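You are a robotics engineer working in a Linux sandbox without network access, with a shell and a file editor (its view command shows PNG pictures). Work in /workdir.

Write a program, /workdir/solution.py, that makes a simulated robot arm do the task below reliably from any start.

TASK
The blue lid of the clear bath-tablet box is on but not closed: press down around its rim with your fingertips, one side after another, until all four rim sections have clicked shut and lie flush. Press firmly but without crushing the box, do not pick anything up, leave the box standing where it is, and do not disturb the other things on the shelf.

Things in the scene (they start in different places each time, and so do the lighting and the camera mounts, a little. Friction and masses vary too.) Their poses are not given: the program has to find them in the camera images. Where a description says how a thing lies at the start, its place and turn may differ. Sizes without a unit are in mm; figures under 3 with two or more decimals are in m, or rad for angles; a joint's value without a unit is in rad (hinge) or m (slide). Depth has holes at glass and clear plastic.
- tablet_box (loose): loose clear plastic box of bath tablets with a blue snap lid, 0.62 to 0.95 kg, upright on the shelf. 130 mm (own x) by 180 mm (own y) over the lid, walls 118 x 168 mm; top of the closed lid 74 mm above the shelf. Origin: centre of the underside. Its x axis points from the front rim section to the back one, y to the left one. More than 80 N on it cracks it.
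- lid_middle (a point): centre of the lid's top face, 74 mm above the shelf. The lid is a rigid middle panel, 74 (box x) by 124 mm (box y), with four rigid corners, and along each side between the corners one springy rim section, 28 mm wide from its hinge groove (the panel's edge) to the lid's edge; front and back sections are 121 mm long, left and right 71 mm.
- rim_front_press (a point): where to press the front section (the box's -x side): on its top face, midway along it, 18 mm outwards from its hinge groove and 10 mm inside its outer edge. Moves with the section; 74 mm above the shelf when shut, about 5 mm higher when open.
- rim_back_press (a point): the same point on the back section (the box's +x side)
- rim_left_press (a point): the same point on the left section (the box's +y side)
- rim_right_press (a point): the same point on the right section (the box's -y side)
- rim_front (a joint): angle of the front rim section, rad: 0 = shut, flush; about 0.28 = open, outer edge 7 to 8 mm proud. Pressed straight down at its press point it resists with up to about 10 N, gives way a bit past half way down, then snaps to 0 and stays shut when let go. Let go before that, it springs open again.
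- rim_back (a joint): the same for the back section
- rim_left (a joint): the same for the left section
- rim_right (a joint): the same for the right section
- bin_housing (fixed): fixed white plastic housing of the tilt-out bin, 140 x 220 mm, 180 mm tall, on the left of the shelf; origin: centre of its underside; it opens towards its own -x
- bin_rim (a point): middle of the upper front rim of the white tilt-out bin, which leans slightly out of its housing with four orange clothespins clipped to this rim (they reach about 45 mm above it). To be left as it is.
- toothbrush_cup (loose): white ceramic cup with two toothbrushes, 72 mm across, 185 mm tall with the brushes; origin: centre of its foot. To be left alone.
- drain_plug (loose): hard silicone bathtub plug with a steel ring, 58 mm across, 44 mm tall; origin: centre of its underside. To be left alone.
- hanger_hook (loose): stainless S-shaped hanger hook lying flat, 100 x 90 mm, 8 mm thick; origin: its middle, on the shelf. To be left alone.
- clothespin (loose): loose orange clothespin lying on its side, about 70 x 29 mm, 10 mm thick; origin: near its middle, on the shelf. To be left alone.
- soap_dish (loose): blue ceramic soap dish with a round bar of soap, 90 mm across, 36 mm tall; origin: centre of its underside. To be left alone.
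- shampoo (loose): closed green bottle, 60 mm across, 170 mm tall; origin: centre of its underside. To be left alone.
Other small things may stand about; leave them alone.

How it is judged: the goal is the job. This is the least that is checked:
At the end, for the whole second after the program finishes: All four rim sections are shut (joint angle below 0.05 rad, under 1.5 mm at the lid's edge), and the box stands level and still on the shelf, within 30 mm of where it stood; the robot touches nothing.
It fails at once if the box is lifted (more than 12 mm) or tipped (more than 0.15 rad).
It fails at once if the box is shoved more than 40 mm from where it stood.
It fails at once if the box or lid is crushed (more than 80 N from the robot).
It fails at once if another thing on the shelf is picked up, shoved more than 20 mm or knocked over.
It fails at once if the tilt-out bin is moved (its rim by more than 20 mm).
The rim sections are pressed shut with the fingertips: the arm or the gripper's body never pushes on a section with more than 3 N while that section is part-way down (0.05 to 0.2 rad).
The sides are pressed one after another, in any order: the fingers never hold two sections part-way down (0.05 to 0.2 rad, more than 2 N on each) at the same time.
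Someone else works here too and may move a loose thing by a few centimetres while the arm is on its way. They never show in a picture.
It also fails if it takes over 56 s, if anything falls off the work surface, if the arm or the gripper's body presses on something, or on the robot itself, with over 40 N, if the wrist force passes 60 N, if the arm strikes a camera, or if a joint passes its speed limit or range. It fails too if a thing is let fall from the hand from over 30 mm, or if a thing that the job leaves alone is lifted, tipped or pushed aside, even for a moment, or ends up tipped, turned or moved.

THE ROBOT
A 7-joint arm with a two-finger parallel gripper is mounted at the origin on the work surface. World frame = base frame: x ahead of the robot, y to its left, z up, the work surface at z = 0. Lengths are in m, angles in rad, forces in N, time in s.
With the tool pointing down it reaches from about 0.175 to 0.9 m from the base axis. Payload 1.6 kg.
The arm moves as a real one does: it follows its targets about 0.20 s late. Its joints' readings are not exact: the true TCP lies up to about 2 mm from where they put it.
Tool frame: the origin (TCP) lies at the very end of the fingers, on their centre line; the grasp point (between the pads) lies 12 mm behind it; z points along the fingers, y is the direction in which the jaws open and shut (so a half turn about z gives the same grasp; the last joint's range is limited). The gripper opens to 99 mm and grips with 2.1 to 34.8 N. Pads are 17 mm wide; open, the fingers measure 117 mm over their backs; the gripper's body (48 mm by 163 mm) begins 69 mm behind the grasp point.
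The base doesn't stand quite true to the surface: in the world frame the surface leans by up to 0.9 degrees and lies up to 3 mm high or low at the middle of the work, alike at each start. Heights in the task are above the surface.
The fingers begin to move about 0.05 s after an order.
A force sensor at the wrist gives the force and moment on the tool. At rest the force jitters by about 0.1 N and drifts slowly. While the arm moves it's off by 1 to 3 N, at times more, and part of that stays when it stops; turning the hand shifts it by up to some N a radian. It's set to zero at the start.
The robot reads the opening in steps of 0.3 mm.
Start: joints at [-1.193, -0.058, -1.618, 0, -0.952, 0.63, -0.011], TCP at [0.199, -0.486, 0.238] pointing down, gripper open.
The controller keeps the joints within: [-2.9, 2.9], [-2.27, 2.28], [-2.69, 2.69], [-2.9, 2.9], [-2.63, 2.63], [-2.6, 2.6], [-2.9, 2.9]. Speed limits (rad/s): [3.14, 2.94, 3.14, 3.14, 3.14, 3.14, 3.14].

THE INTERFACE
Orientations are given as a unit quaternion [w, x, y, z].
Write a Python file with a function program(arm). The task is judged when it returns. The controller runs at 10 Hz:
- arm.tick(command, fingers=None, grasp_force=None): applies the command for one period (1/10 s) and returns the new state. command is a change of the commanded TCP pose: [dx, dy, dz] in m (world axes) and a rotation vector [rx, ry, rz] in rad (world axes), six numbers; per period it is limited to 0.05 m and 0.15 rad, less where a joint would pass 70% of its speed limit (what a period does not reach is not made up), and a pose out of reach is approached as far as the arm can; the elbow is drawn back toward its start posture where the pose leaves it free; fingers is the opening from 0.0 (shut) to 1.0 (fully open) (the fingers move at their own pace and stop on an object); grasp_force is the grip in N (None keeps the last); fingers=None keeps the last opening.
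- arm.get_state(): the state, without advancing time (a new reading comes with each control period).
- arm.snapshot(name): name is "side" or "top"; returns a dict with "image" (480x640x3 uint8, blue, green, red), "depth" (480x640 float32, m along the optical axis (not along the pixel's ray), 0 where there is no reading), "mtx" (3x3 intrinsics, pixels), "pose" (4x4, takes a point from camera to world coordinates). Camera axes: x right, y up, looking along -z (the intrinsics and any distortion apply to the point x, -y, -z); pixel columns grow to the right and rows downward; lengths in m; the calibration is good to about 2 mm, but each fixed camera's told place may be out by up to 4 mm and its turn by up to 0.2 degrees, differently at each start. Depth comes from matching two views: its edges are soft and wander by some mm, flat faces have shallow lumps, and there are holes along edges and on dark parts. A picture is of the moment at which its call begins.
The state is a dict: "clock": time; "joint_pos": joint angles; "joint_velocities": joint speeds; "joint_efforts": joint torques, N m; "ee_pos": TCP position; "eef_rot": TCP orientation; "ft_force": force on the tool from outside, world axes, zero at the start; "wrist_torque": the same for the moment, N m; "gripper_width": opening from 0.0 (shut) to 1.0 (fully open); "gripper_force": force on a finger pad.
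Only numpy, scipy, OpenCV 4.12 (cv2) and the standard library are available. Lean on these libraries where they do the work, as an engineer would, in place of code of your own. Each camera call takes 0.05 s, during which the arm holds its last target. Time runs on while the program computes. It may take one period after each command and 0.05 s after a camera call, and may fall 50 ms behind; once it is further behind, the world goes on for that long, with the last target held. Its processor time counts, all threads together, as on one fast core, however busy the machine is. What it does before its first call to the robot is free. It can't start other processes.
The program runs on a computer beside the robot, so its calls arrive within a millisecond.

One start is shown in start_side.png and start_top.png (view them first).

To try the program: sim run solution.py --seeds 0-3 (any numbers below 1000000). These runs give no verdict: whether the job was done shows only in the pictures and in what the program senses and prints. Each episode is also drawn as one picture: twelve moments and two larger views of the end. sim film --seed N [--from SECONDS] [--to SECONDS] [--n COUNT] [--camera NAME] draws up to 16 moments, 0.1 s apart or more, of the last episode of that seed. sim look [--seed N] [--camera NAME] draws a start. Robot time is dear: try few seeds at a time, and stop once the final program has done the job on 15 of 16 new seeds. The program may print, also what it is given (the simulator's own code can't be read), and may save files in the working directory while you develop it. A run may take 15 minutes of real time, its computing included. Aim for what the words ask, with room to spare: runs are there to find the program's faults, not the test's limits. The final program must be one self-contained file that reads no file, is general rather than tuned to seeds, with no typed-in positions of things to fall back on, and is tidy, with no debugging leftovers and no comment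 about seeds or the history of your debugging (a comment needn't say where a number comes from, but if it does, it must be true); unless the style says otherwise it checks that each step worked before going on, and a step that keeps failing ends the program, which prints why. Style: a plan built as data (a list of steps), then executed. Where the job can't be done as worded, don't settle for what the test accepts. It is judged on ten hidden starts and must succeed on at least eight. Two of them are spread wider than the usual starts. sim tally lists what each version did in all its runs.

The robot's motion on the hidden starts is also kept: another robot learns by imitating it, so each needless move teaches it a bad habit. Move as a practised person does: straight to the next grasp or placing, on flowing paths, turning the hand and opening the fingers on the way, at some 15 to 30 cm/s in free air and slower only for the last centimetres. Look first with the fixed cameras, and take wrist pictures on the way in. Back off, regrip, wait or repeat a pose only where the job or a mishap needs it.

View /workdir/start_side.png

View /workdir/start_top.png

```bash
cd /workdir; ls -la; sim --help; sim run --help; sim look --help; sim film --help; nproc
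```

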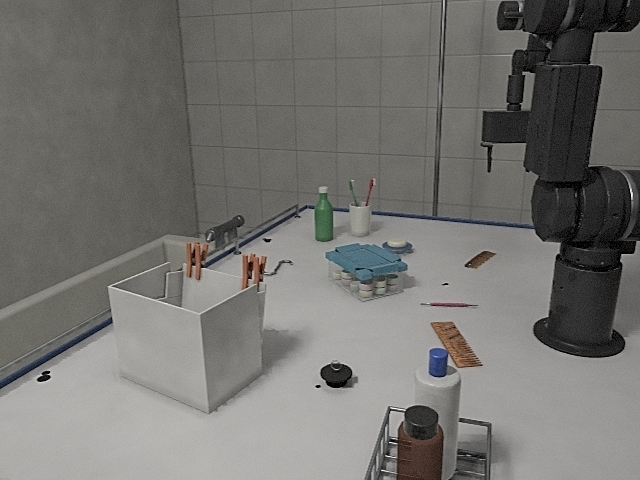

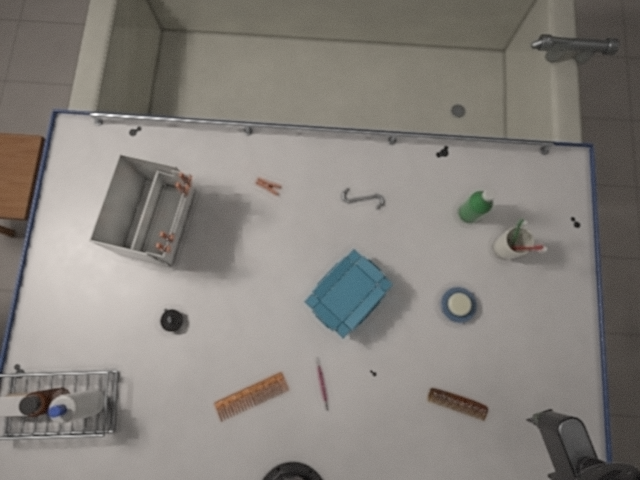

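```text
total 824
drwxr-xr-x  3 agent agent   4096 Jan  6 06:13 .
drwxr-xr-x 23 root  root    4096 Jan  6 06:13 ..
drwxr-xr-x  2 agent agent   4096 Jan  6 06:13 pics
-rw-r--r--  1 agent agent 451364 Jan  1  1970 start_side.png
-rw-r--r--  1 agent agent 375495 Jan  1  1970 start_top.png
usage: sim [-h] {run,look,film,tally} ...

positional arguments:
  {run,look,film,tally}

options:
  -h, --help            show this help message and exit
usage: sim run [-h] [--seeds SEEDS] [--film] program

positional arguments:
  program

options:
  -h, --help     show this help message and exit
  --seeds SEEDS
  --film
usage: sim look [-h] [--seed SEED] [--camera CAMERA]

options:
  -h, --help       show this help message and exit
  --seed SEED
  --camera CAMERA
usage: sim film [-h] [--seed SEED] [--from START] [--to STOP] [--n N]
                [--camera CAMERA]

options:
  -h, --help       show this help message and exit
  --seed SEED
  --from START
  --to STOP
  --n N
  --camera CAMERA
4
```

```bash
cd /workdir; mkdir -p data; cat > cap.py <<'E'
import numpy as np, pickle, time, os
def program(arm):
    s=arm.get_state()
    d={'state':s,'top':arm.snapshot('top'),'side':arm.snapshot('side'),'top2':arm.snapshot('top')}
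    n=len(os.listdir('/workdir/data'))
    pickle.dump(d,open('/workdir/data/c%d_%d.pkl'%(n,int(d['top']['image'].sum())%10000),'wb'))
    print(s); print(d['top']['mtx'],d['top']['pose'],d['side']['mtx'],d['side']['pose'], d['top'].keys())
E
sim run cap.py --seeds 0-5; ls data pics; python3 -c "import cv2,scipy,matplotlib"
```

```text
seed 0: ran (1.45 s)
  peaks (forces smoothed over 0.04 s; joint_speed as a share of its limit): {'wrist_N': 0.02, 'joint_speed': 0.0}
  printed:
    {'clock': 0.0, 'joint_pos': array([-1.19331183e+00, -5.72284566e-02, -1.61768903e+00,  7.23600573e-05,
           -9.51943058e-01,  6.29762416e-01, -1.12719416e-02]), 'joint_velocities': array([-1.11368956e-03, -3.18775991e-04, -8.18719044e-04, -1.27570961e-04,
            7.01204049e-04,  1.87738963e-03,  2.25667682e-06]), 'joint_efforts': array([-1.90335556e-01, -1.93395343e+01,  2.23316006e+01, -5.93933558e-01,
            1.44883276e+00,  2.08891060e-02,  4.27301162e-02]), 'ee_pos': array([ 0.19900617, -0.48571307,  0.23827752]), 'eef_rot': array([-2.15753728e-04,  5.57207903e-01,  8.30372970e-01,  1.92235358e-04]), 'ft_force': array([0., 0., 0.]), 'wrist_torque': array([-0.00238163, -0.00154053, -0.00358236]), 'gripper_force': 0.0, 'gripper_width': 0.9989406779661016}
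    [[485.69301205   0.         321.21889457]
     [  0.         485.69301205 234.49489961]
     [  0.           0.           1.        ]] [[ 0.02311048  0.97210811 -0.23339177  0.3268046 ]
     [-0.99967808  0.02491581  0.00478946 -0.02752157]
     [ 0.01047101  0.23320595  0.97237099  1.24697237]
     [ 0.          0.          0.          1.        ]] [[551.32805311   0.         317.9212395 ]
     [  0.         551.32805311 234.56816561]
     [  0.           0.           1.        ]] [[-0.90919802  0.11872604 -0.39907779  0.06460054]
     [-0.41602109 -0.2979342   0.85916335  1.123021  ]
     [-0.01689386  0.9471744   0.32027372  0.55267371]
     [ 0.          0.          0.          1.        ]] dict_keys(['image', 'depth', 'mtx', 'pose'])
seed 1: ran (1.45 s)
  peaks (forces smoothed over 0.04 s; joint_speed as a share of its limit): {'wrist_N': 0.02, 'joint_speed': 0.0}
  printed:
    {'clock': 0.0, 'joint_pos': array([-1.19329388e+00, -5.72120062e-02, -1.61771406e+00,  5.44926641e-05,
           -9.51937987e-01,  6.29809895e-01, -1.13074213e-02]), 'joint_velocities': array([-9.60707450e-04,  6.97437943e-05,  1.17722971e-03,  7.77463700e-04,
            8.32524923e-04,  1.08329304e-03,  3.01976515e-04]), 'joint_efforts': array([ -0.18410296, -19.29315789,  22.35389549,  -0.53872757,
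             1.49014432,   0.03870092,   0.04200399]), 'ee_pos': array([ 0.19899973, -0.48569097,  0.23825577]), 'eef_rot': array([-2.55377928e-04,  5.57185791e-01,  8.30387792e-01,  2.08640020e-04]), 'ft_force': array([0., 0., 0.]), 'wrist_torque': array([ 0.0035351 , -0.00808816,  0.00239296]), 'gripper_force': 0.0, 'gripper_width': 0.9989406779661016}
    [[485.69301205   0.         321.21889457]
     [  0.         485.69301205 234.49489961]
     [  0.           0.           1.        ]] [[-0.11097159  0.96451622 -0.23956996  0.32887238]
     [-0.99381306 -0.10658904  0.03121491 -0.00770394]
     [ 0.00457176  0.24155172  0.97037718  1.23035176]
     [ 0.          0.          0.          1.        ]] [[551.32805311   0.         317.9212395 ]
     [  0.         551.32805311 234.56816561]
     [  0.           0.           1.        ]] [[-0.91764863  0.11208396 -0.38125867  0.08108373]
     [-0.39714387 -0.29260749  0.86986068  1.12063694]
     [-0.01406171  0.94964101  0.31302433  0.54850363]
     [ 0.          0.          0.          1.        ]] dict_keys(['image', 'depth', 'mtx', 'pose'])
seed 2: ran (1.45 s)
  peaks (forces smoothed over 0.04 s; joint_speed as a share of its limit): {'wrist_N': 0.02, 'joint_speed': 0.0}
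  printed:
    {'clock': 0.0, 'joint_pos': array([-1.19326972e+00, -5.72113918e-02, -1.61770252e+00,  7.06861584e-05,
           -9.51957516e-01,  6.29824296e-01, -1.12954587e-02]), 'joint_velocities': array([ 5.84621150e-04,  4.87150043e-04,  6.74640862e-04, -8.90256415e-04,
            7.03379517e-04,  5.49492534e-04, -2.14088760e-05]), 'joint_efforts': array([-1.91172205e-01, -1.93357262e+01,  2.22845822e+01, -5.94439416e-01,
            1.46153808e+00,  2.40366104e-02, -7.43335880e-03]), 'ee_pos': array([ 0.19901478, -0.48567665,  0.23826011]), 'eef_rot': array([-2.60271351e-04,  5.57180652e-01,  8.30391235e-01,  2.21822063e-04]), 'ft_force': array([0., 0., 0.]), 'wrist_torque': array([ 0.0008903 ,  0.00464477, -0.00252972]), 'gripper_force': 0.0, 'gripper_width': 0.9989406779661016}
    [[485.69301205   0.         321.21889457]
     [  0.         485.69301205 234.49489961]
     [  0.           0.           1.        ]] [[ 0.13618578  0.96268782 -0.23384951  0.3249512 ]
     [-0.9906493   0.13428902 -0.02409218 -0.03541195]
     [ 0.00821018  0.23494386  0.97197427  1.22948057]
     [ 0.          0.          0.          1.        ]] [[551.32805311   0.         317.9212395 ]
     [  0.         551.32805311 234.56816561]
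     [  0.           0.           1.        ]] [[-0.90702013  0.13646077 -0.39836283  0.06542158]
     [-0.42101547 -0.27641682  0.86390956  1.13036248]
     [ 0.00777558  0.95130027  0.30816771  0.55599074]
     [ 0.          0.          0.          1.        ]] dict_keys(['image', 'depth', 'mtx', 'pose'])
seed 3: ran (1.45 s)
  peaks (forces smoothed over 0.04 s; joint_speed as a share of its limit): {'wrist_N': 0.02, 'joint_speed': 0.0}
  printed:
    {'clock': 0.0, 'joint_pos': array([-1.19328713e+00, -5.72146216e-02, -1.61772045e+00,  6.86462524e-05,
           -9.51913828e-01,  6.29800437e-01, -1.12897985e-02]), 'joint_velocities': array([ 3.85386780e-05,  6.93622693e-04, -1.58758826e-04, -6.46676814e-04,
            1.96534381e-04, -3.47345419e-04, -1.57836533e-04]), 'joint_efforts': array([ -0.14408801, -19.31592187,  22.30879484,  -0.63679285,
             1.46033238,   0.05095467,   0.05168295]), 'ee_pos': array([ 0.19901211, -0.48569696,  0.23825543]), 'eef_rot': array([-2.39073165e-04,  5.57190246e-01,  8.30384809e-01,  2.06013044e-04]), 'ft_force': array([0., 0., 0.]), 'wrist_torque': array([-0.00235277, -0.00327077, -0.00500157]), 'gripper_force': 0.0, 'gripper_width': 0.9989406779661016}
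    [[485.69301205   0.         321.21889457]
     [  0.         485.69301205 234.49489961]
     [  0.           0.           1.        ]] [[ 1.46600329e-02  9.81073334e-01 -1.93080802e-01  3.53614039e-01]
     [-9.99891137e-01  1.47071531e-02 -1.18935324e-03 -3.88423781e-02]
     [ 1.67282616e-03  1.93077219e-01  9.81182139e-01  1.26324372e+00]
     [ 0.00000000e+00  0.00000000e+00  0.00000000e+00  1.00000000e+00]] [[551.32805311   0.         317.9212395 ]
     [  0.         551.32805311 234.56816561]
     [  0.           0.           1.        ]] [[-0.91276132  0.13466434 -0.38565824  0.08217627]
     [-0.4084868  -0.29557628  0.86358161  1.13156108]
     [ 0.00230222  0.9457802   0.3247992   0.54472112]
     [ 0.          0.          0.          1.        ]] dict_keys(['image', 'depth', 'mtx', 'pose'])
seed 4: ran (1.45 s)
  peaks (forces smoothed over 0.04 s; joint_speed as a share of its limit): {'wrist_N': 0.02, 'joint_speed': 0.0}
  printed:
    {'clock': 0.0, 'joint_pos': array([-1.19328965e+00, -5.72112505e-02, -1.61770759e+00,  8.30393314e-05,
           -9.51934243e-01,  6.29799213e-01, -1.13287513e-02]), 'joint_velocities': array([-3.70001634e-04, -3.50076908e-04, -4.32588556e-04,  1.19159182e-04,
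            5.97769647e-04,  7.96325558e-05, -1.60549008e-04]), 'joint_efforts': array([-1.74529206e-01, -1.93732589e+01,  2.22918474e+01, -5.85934514e-01,
            1.43923515e+00,  8.50902776e-02, -1.86680507e-02]), 'ee_pos': array([ 0.19901525, -0.48569261,  0.23825898]), 'eef_rot': array([-2.38989478e-04,  5.57175055e-01,  8.30395000e-01,  2.14696254e-04]), 'ft_force': array([0., 0., 0.]), 'wrist_torque': array([ 0.00929001, -0.00667247,  0.00997641]), 'gripper_force': 0.0, 'gripper_width': 0.9989406779661016}
    [[485.69301205   0.         321.21889457]
     [  0.         485.69301205 234.49489961]
     [  0.           0.           1.        ]] [[-2.83420695e-02  9.71852725e-01 -2.33878190e-01  3.44799783e-01]
     [-9.99598198e-01 -2.76518273e-02  6.23049918e-03 -3.64339716e-02]
     [-4.12031721e-04  2.33960803e-01  9.72245943e-01  1.25541877e+00]
     [ 0.00000000e+00  0.00000000e+00  0.00000000e+00  1.00000000e+00]] [[551.32805311   0.         317.9212395 ]
     [  0.         551.32805311 234.56816561]
     [  0.           0.           1.        ]] [[-0.90524367  0.11434067 -0.40921889  0.05774383]
     [-0.42415207 -0.30002562  0.85444699  1.13279416]
     [-0.02507811  0.94705377  0.32009412  0.54614615]
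     [ 0.          0.          0.          1.        ]] dict_keys(['image', 'depth', 'mtx', 'pose'])
seed 5: ran (1.45 s)
  peaks (forces smoothed over 0.04 s; joint_speed as a share of its limit): {'wrist_N': 0.02, 'joint_speed': 0.0}
  printed:
    {'clock': 0.0, 'joint_pos': array([-1.19328577e+00, -5.72302837e-02, -1.61771226e+00,  4.12726204e-05,
           -9.51930833e-01,  6.29776659e-01, -1.13341880e-02]), 'joint_velocities': array([-0.00058065, -0.00081286,  0.00036582, -0.00014388,  0.00065767,
           -0.00103026, -0.0007671 ]), 'joint_efforts': array([-1.55185701e-01, -1.93845230e+01,  2.23343521e+01, -6.58139659e-01,
            1.43086641e+00,  1.25190915e-02,  6.16556487e-02]), 'ee_pos': array([ 0.19900395, -0.48570462,  0.238267  ]), 'eef_rot': array([-2.34203345e-04,  5.57171377e-01,  8.30397475e-01,  1.86064378e-04]), 'ft_force': array([0., 0., 0.]), 'wrist_torque': array([-0.00078511,  0.0021015 ,  0.00336872]), 'gripper_force': 0.0, 'gripper_width': 0.9989406779661016}
    [[485.69301205   0.         321.21889457]
     [  0.         485.69301205 234.49489961]
     [  0.           0.           1.        ]] [[-0.03417109  0.97394007 -0.22421659  0.33122249]
     [-0.99940244 -0.03213086  0.01274273 -0.02779996]
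     [ 0.00520638  0.22451804  0.97445602  1.26227036]
     [ 0.          0.          0.          1.        ]] [[551.32805311   0.         317.9212395 ]
     [  0.         551.32805311 234.56816561]
     [  0.           0.           1.        ]] [[-0.91566245  0.10582494 -0.38776714  0.07188783]
     [-0.40098491 -0.30724443  0.86302489  1.12049458]
     [-0.02780974  0.94572826  0.3237664   0.56555359]
     [ 0.          0.          0.          1.        ]] dict_keys(['image', 'depth', 'mtx', 'pose'])
6 run
data:
c0_3141.pkl
c1_9865.pkl
c2_3854.pkl
c3_855.pkl
c4_8098.pkl
c5_6969.pkl

pics:
Traceback (most recent call last):
  File "<string>", line 1, in <module>
    import cv2,scipy,matplotlib
ModuleNotFoundError: No module named 'matplotlib'
```

```bash
cd /workdir; cat > v.py <<'E'
import numpy as np, pickle, glob, cv2
def cloud(s):
    K=s['mtx'];d=s['depth'];v,u=np.mgrid[:480,:640]
    p=np.stack([(u-K[0,2])/K[0,0]*d,-(v-K[1,2])/K[1,1]*d,-d],-1)
    return p@s['pose'][:3,:3].T+s['pose'][:3,3]
rows=[];full=[]
for f in sorted(glob.glob('data/c*.pkl')):
    D=pickle.load(open(f,'rb')); row=[]
    full.append(np.hstack([D['top']['image'],D['side']['image']]))
    for c in ('top','side'):
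        s=D[c];P=cloud(s);h=cv2.cvtColor(s['image'],cv2.COLOR_BGR2HSV)
        m=((h[...,0]>90)&(h[...,0]<104)&(h[...,1]>90)&(P[...,2]>.055)&(P[...,2]<.1)).astype('u1')
        n,l,st,ce=cv2.connectedComponentsWithStats(m);i=1+st[1:,4].argmax();u,v=ce[i].astype(int)
        print(f,c,st[i],np.median(P[l==i],0),P[l==i][:,2].std(),np.percentile(h[l==i],[2,50,98],axis=0).tolist())
        sl=np.s_[v-60:v+60,u-60:u+60]
        z=np.clip((P[...,2]-.06)/.03*255,0,255).astype('u1');z=cv2.applyColorMap(z,cv2.COLORMAP_JET);z[s['depth']==0]=0
        row+=[cv2.resize(s['image'][sl],None,fx=3.5,fy=3.5,interpolation=cv2.INTER_CUBIC),cv2.resize(z[sl],None,fx=3.5,fy=3.5,interpolation=0)]
    rows.append(np.hstack(row))
cv2.imwrite('a.png',np.vstack(rows[:4]));cv2.imwrite('b.png',np.vstack([np.hstack([x[:,:640] for x in full[:3]]),np.hstack([x[:,:640] for x in full[3:6]]),np.hstack([x[:,640:] for x in full[3:6]])]))
E
python3 v.py
```

View /workdir/a.png

View /workdir/b.png

```text
data/c0_3141.pkl top [ 301  240   84   81 3406] [ 0.49864975 -0.0769803   0.07819784] 0.0038228618254527546 [[97.0, 92.0, 96.0], [97.0, 106.0, 117.0], [98.0, 114.0, 129.0]]
data/c0_3141.pkl side [ 326  247   75   35 1247] [ 0.49430255 -0.05287427  0.07685901] 0.003563812097276073 [[98.0, 91.0, 76.92], [99.0, 98.0, 106.0], [100.0, 124.15999999999985, 117.0]]
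data/c1_9865.pkl top [ 265  220   78   82 3502] [0.54166065 0.00653519 0.07757098] 0.0036723132370884513 [[97.0, 92.0, 99.0], [98.0, 111.0, 122.0], [98.0, 123.0, 133.0]]
data/c1_9865.pkl side [ 294  250   82   36 1181] [0.53431626 0.02449454 0.07041723] 0.0032096262643232813 [[98.0, 91.0, 77.0], [99.0, 96.0, 119.0], [100.0, 128.0, 130.0]]
data/c2_3854.pkl top [ 220  230   55   68 2898] [0.56154633 0.14123114 0.07282461] 0.00344731157176906 [[97.0, 91.0, 107.94], [97.0, 104.0, 128.0], [98.0, 113.0, 136.0]]
data/c2_3854.pkl side [265 292  52  13 293] [0.55080865 0.20212101 0.07166995] 0.0041380779741731115 [[98.0, 92.84, 51.0], [99.0, 103.0, 104.0], [100.0, 162.39999999999952, 115.0]]
data/c3_855.pkl top [ 345  186   77   79 3338] [ 0.6129096  -0.19062304  0.08519159] 0.0034268976196486375 [[97.0, 93.0, 104.0], [97.0, 109.0, 125.0], [98.0, 120.0, 138.0]]
data/c3_855.pkl side [313 218  58  19 442] [ 0.5990327  -0.19535277  0.07813405] 0.002545774761176222 [[98.0, 91.0, 82.82], [99.0, 94.0, 109.0], [100.0, 114.0, 123.18]]
data/c4_8098.pkl top [ 254  207   64   75 2663] [0.58632948 0.05297921 0.07492742] 0.0034390966652810165 [[97.0, 92.0, 113.0], [97.0, 104.0, 133.0], [98.0, 115.0, 141.0]]
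data/c4_8098.pkl side [267 255  77  32 837] [0.58147506 0.05423338 0.0760069 ] 0.0024295628768666567 [[98.0, 91.0, 93.0], [99.0, 95.0, 138.0], [99.0, 122.27999999999997, 148.0]]
data/c5_6969.pkl top [ 234  238   75   80 2970] [0.51515404 0.08888393 0.07501807] 0.003425231013152081 [[97.0, 92.0, 118.0], [98.0, 105.0, 138.0], [98.0, 113.0, 148.0]]
data/c5_6969.pkl side [342 280  17   5  41] [0.46628186 0.12704857 0.07018278] 0.002303468166194983 [[99.0, 91.0, 114.0], [99.0, 93.0, 120.0], [100.0, 96.4, 125.2]]
```

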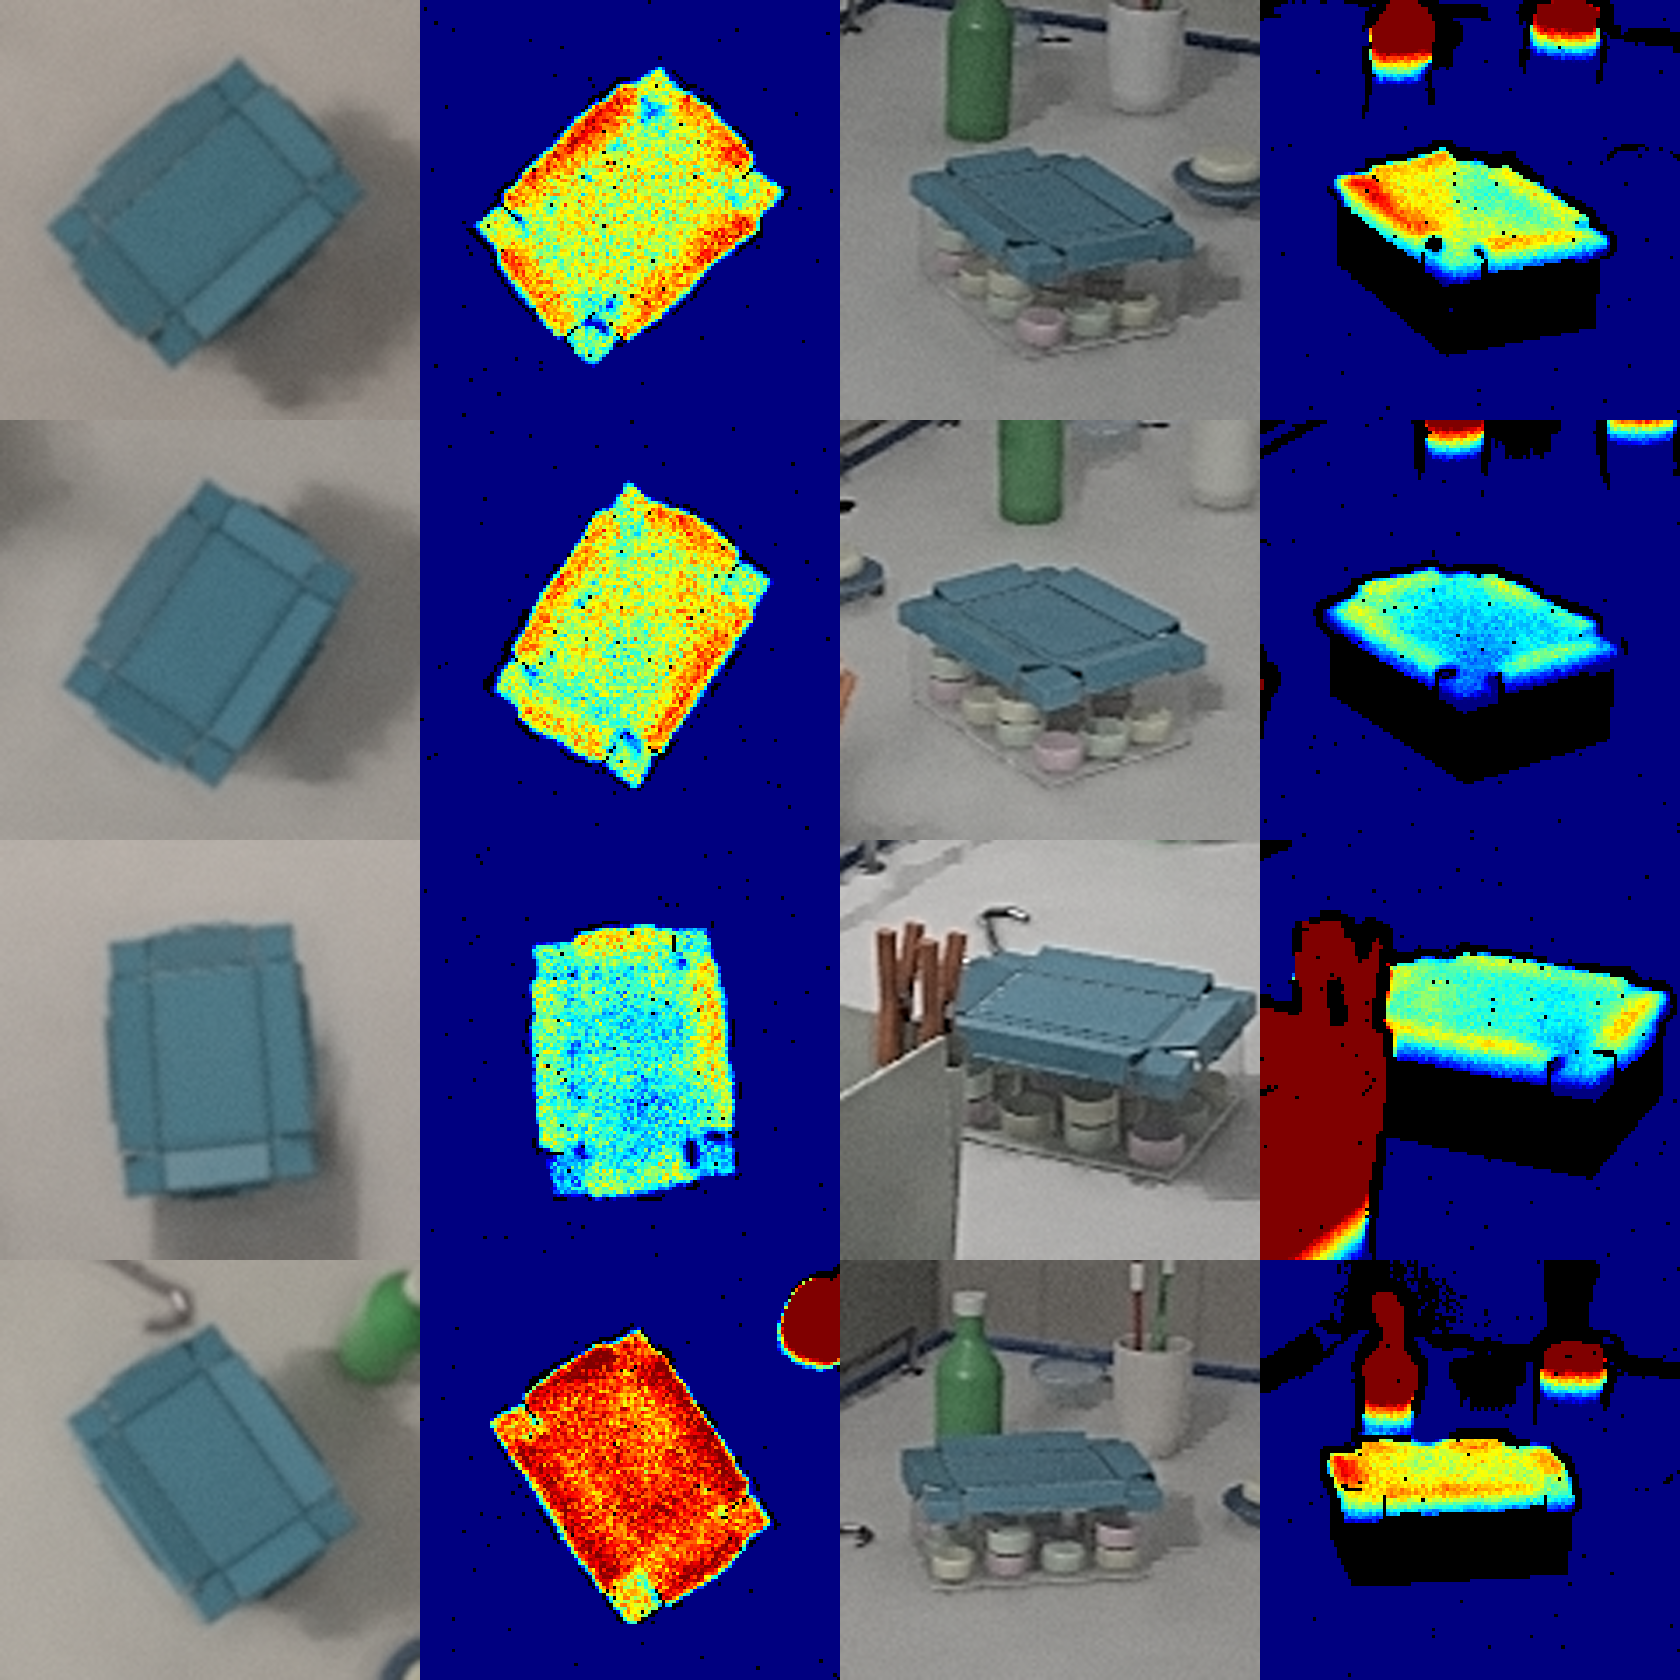

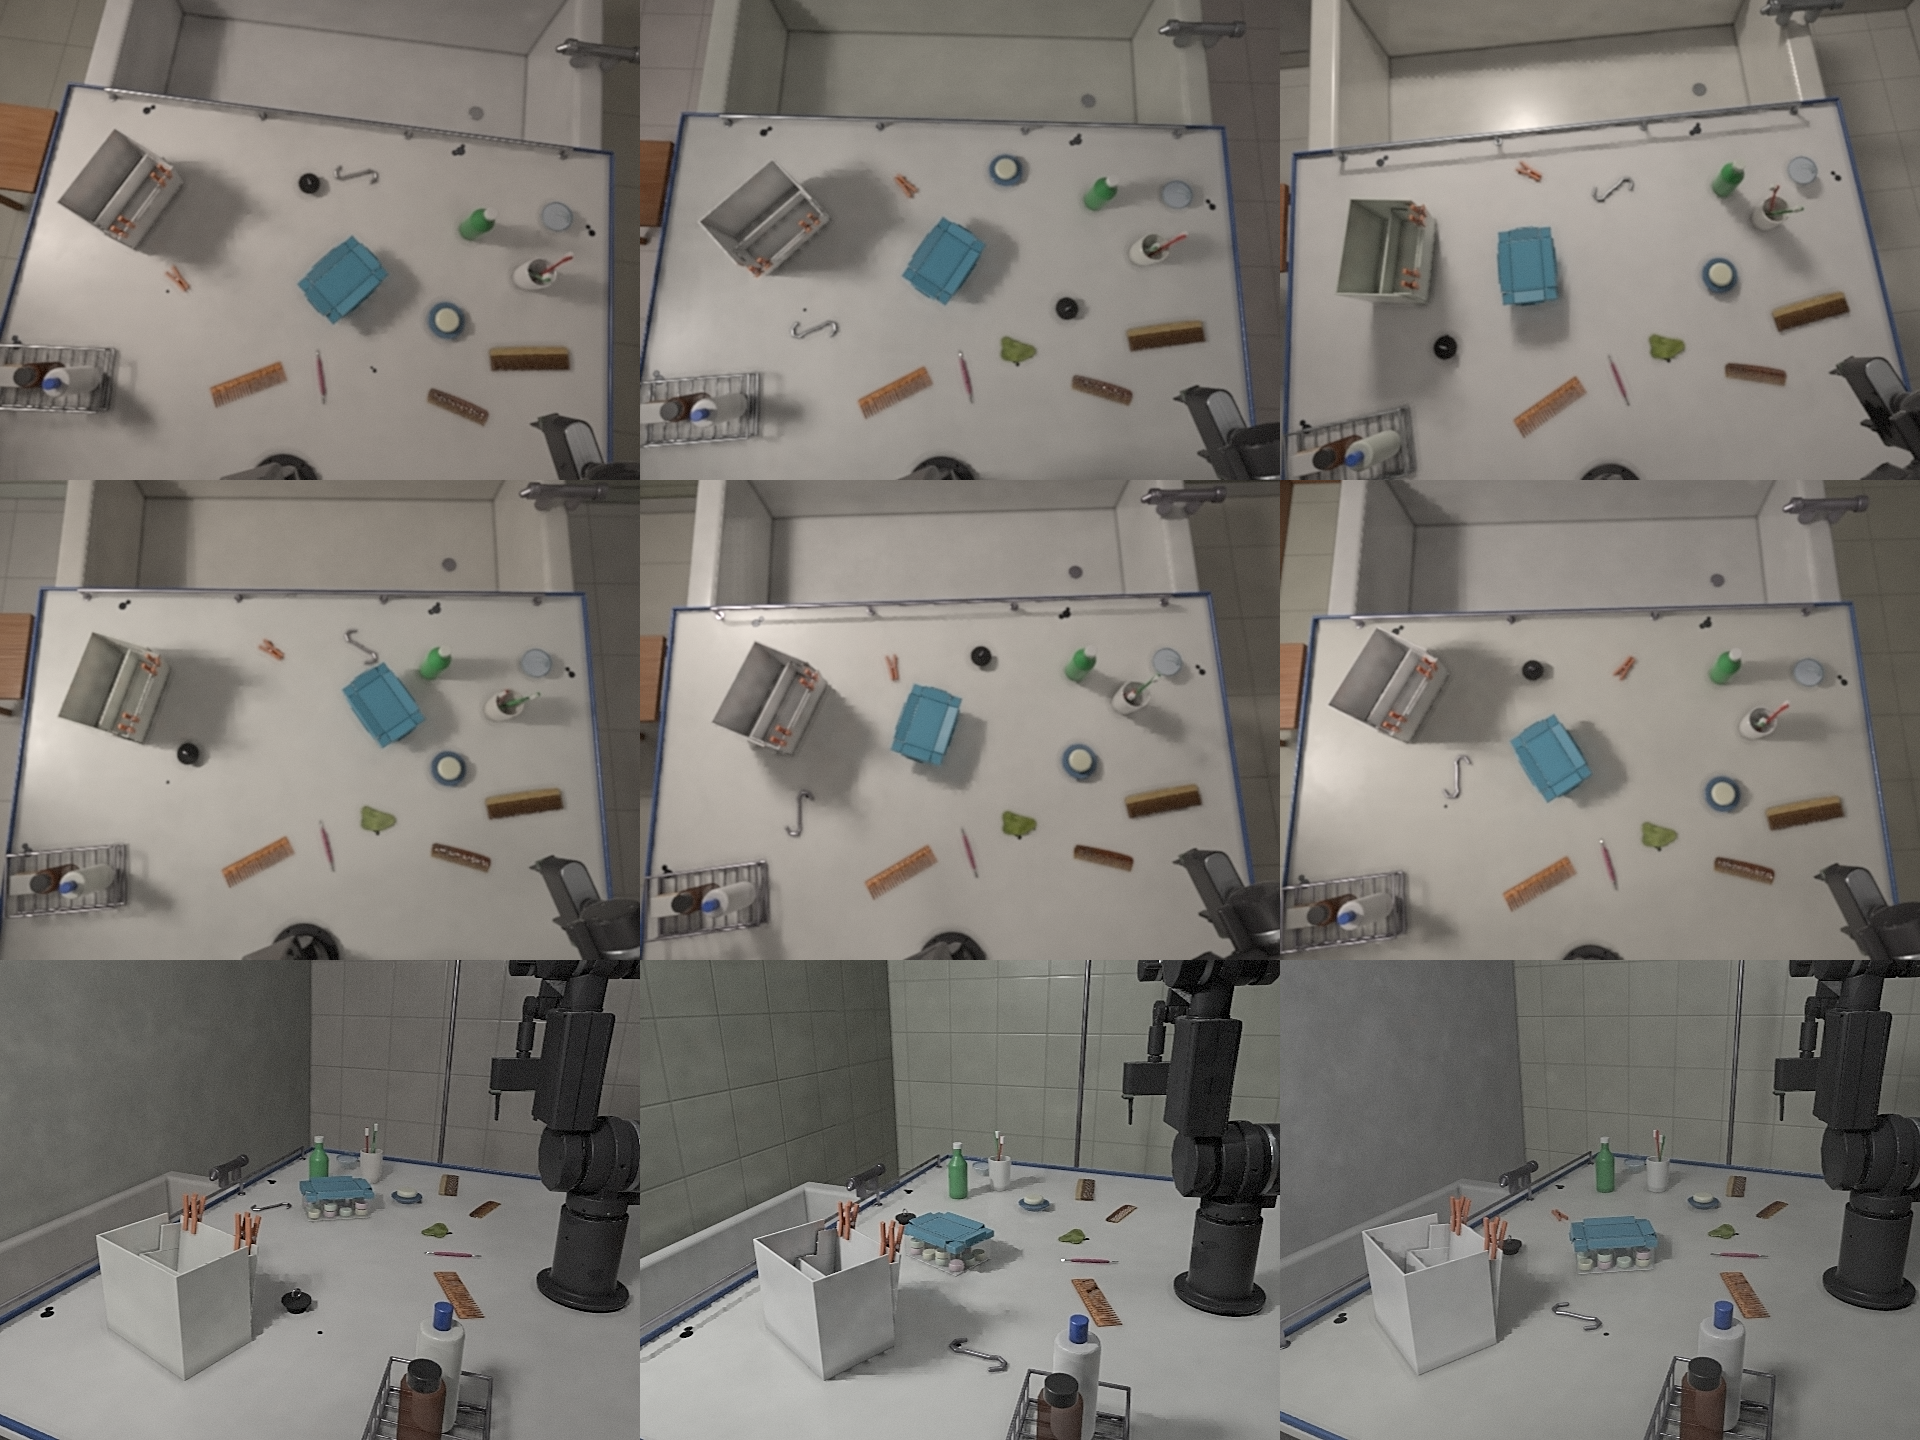

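```bash
cd /workdir; cat > per.py <<'E'
import cv2, numpy as np
from scipy.optimize import least_squares
LID_HALF=np.array([.065,.090]); LID_HEIGHT=.074; SKIRT=.014
def cloud(s,step=1):
    K=s['mtx'];d=s['depth'][::step,::step];v,u=np.mgrid[:480:step,:640:step]
    p=np.stack([(u-K[0,2])/K[0,0]*d,-(v-K[1,2])/K[1,1]*d,-d],-1)
    return p@s['pose'][:3,:3].T+s['pose'][:3,3]
def project(s,P):
    c=(P-s['pose'][:3,3])@s['pose'][:3,:3];K=s['mtx']
    return np.stack([K[0,2]-K[0,0]*c[...,0]/c[...,2],K[1,2]+K[1,1]*c[...,1]/c[...,2]],-1)
def blue(s):
    h=cv2.cvtColor(s['image'],cv2.COLOR_BGR2HSV)
    return cv2.inRange(h,(90,55,40),(106,255,255))>0
def first(s):
    P=cloud(s);m=(blue(s)&(P[...,2]>.055)&(P[...,2]<.105)&(s['depth']>0)).astype('u1')
    n,l,st,ce=cv2.connectedComponentsWithStats(m);i=1+st[1:,4].argmax()
    p=P[l==i];(cx,cy),(w,h),a=cv2.minAreaRect(p[:,:2].astype('f4'))
    yaw=np.radians(a)+(np.pi/2 if w>h else 0)
    return np.array([cx,cy,np.median(p[:,2]),yaw]),(w,h)
E
cat > v2.py <<'E'
from per import *
import pickle,glob
rows=[]
for f in sorted(glob.glob('data/c*.pkl')):
    D=pickle.load(open(f,'rb'));q,wh=first(D['top']);print(q,wh)
    R=np.array([[np.cos(q[3]),-np.sin(q[3]),0],[np.sin(q[3]),np.cos(q[3]),0],[0,0,1]])
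    row=[]
    for c in('top','side'):
        s=D[c];P=cloud(s);L=(P-q[:3])@R
        mid=(abs(L[...,0])<.03)&(abs(L[...,1])<.055)&(abs(L[...,2])<.02)&blue(s)
        z=np.median(P[mid][:,2])
        ring=(np.hypot(L[...,0],L[...,1])<.25)&(abs(P[...,2])<.02)&(s['depth']>0)
        A=np.c_[P[ring][:,:2]-q[:2],np.ones(ring.sum())];co=np.linalg.lstsq(A,P[ring][:,2],rcond=None)[0]
        print('  ',c,round(z,4),co.round(4),round(z-co[2],4))
        V=np.array([[a*.065,b*.09,h] for h in(0,-.014) for a,b in((1,1),(1,-1),(-1,-1),(-1,1))])@R.T+[q[0],q[1],z]
        uv=project(s,V);u,v=uv.mean(0).astype(int)
        im=s['image'].copy();m=blue(s)
        im=cv2.resize(im[v-52:v+52,u-52:u+52],None,fx=6,fy=6,interpolation=cv2.INTER_CUBIC)
        mm=cv2.resize(m[v-52:v+52,u-52:u+52].astype('u1'),None,fx=6,fy=6,interpolation=0)
        cv2.drawContours(im,cv2.findContours(mm,1,1)[0],-1,(0,255,255),1)
        w=((uv-[u-52,v-52]+.5)*6).astype(int)
        cv2.polylines(im,[w[:4]],True,(0,0,255));cv2.polylines(im,[w[4:]],True,(255,0,255));row.append(im)
    rows.append(np.vstack(row))
cv2.imwrite('a.png',np.hstack([rows[i] for i in (0,2,5)]))
E
python3 v2.py
```

View /workdir/a.png

```text
[ 0.50385588 -0.07325317  0.0781593   0.90856111] (0.14010322093963623, 0.1910465657711029)
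   top 0.0775 [ 0.0149 -0.0051  0.003 ] 0.0745
   side 0.0763 [ 0.0197 -0.0093  0.0031] 0.0732
[0.54600483 0.00912275 0.07738817 1.00969525] (0.13980941474437714, 0.1927078664302826)
   top 0.077 [ 0.0122 -0.0085  0.002 ] 0.075
   side 0.0698 [ 0.013  -0.0104 -0.0033] 0.0732
[0.55876279 0.14361414 0.07274128 1.56535442] (0.14041884243488312, 0.1858375519514084)
   top 0.0718 [ 0.0147 -0.003  -0.0026] 0.0744
   side 0.0725 [ 0.0145 -0.0068 -0.0023] 0.0748
[ 0.6183759  -0.19373447  0.08489515  2.17550127] (0.19042861461639404, 0.14273566007614136)
   top 0.0849 [ 0.0144 -0.0101  0.0096] 0.0752
   side 0.078 [ 0.0216 -0.0133  0.0056] 0.0725
[0.58593917 0.04360875 0.07497296 1.22947202] (0.1383177638053894, 0.18930372595787048)
   top 0.075 [ 0.0146 -0.0077 -0.0009] 0.0759
   side 0.0756 [ 0.0179 -0.0072  0.0026] 0.073
[0.52782696 0.08479576 0.07519797 2.11552233] (0.18955107033252716, 0.14053741097450256)
   top 0.0749 [ 0.0147 -0.0039  0.0005] 0.0743
   side 0.0736 [ 0.0164 -0.0046 -0.0028] 0.0764
```

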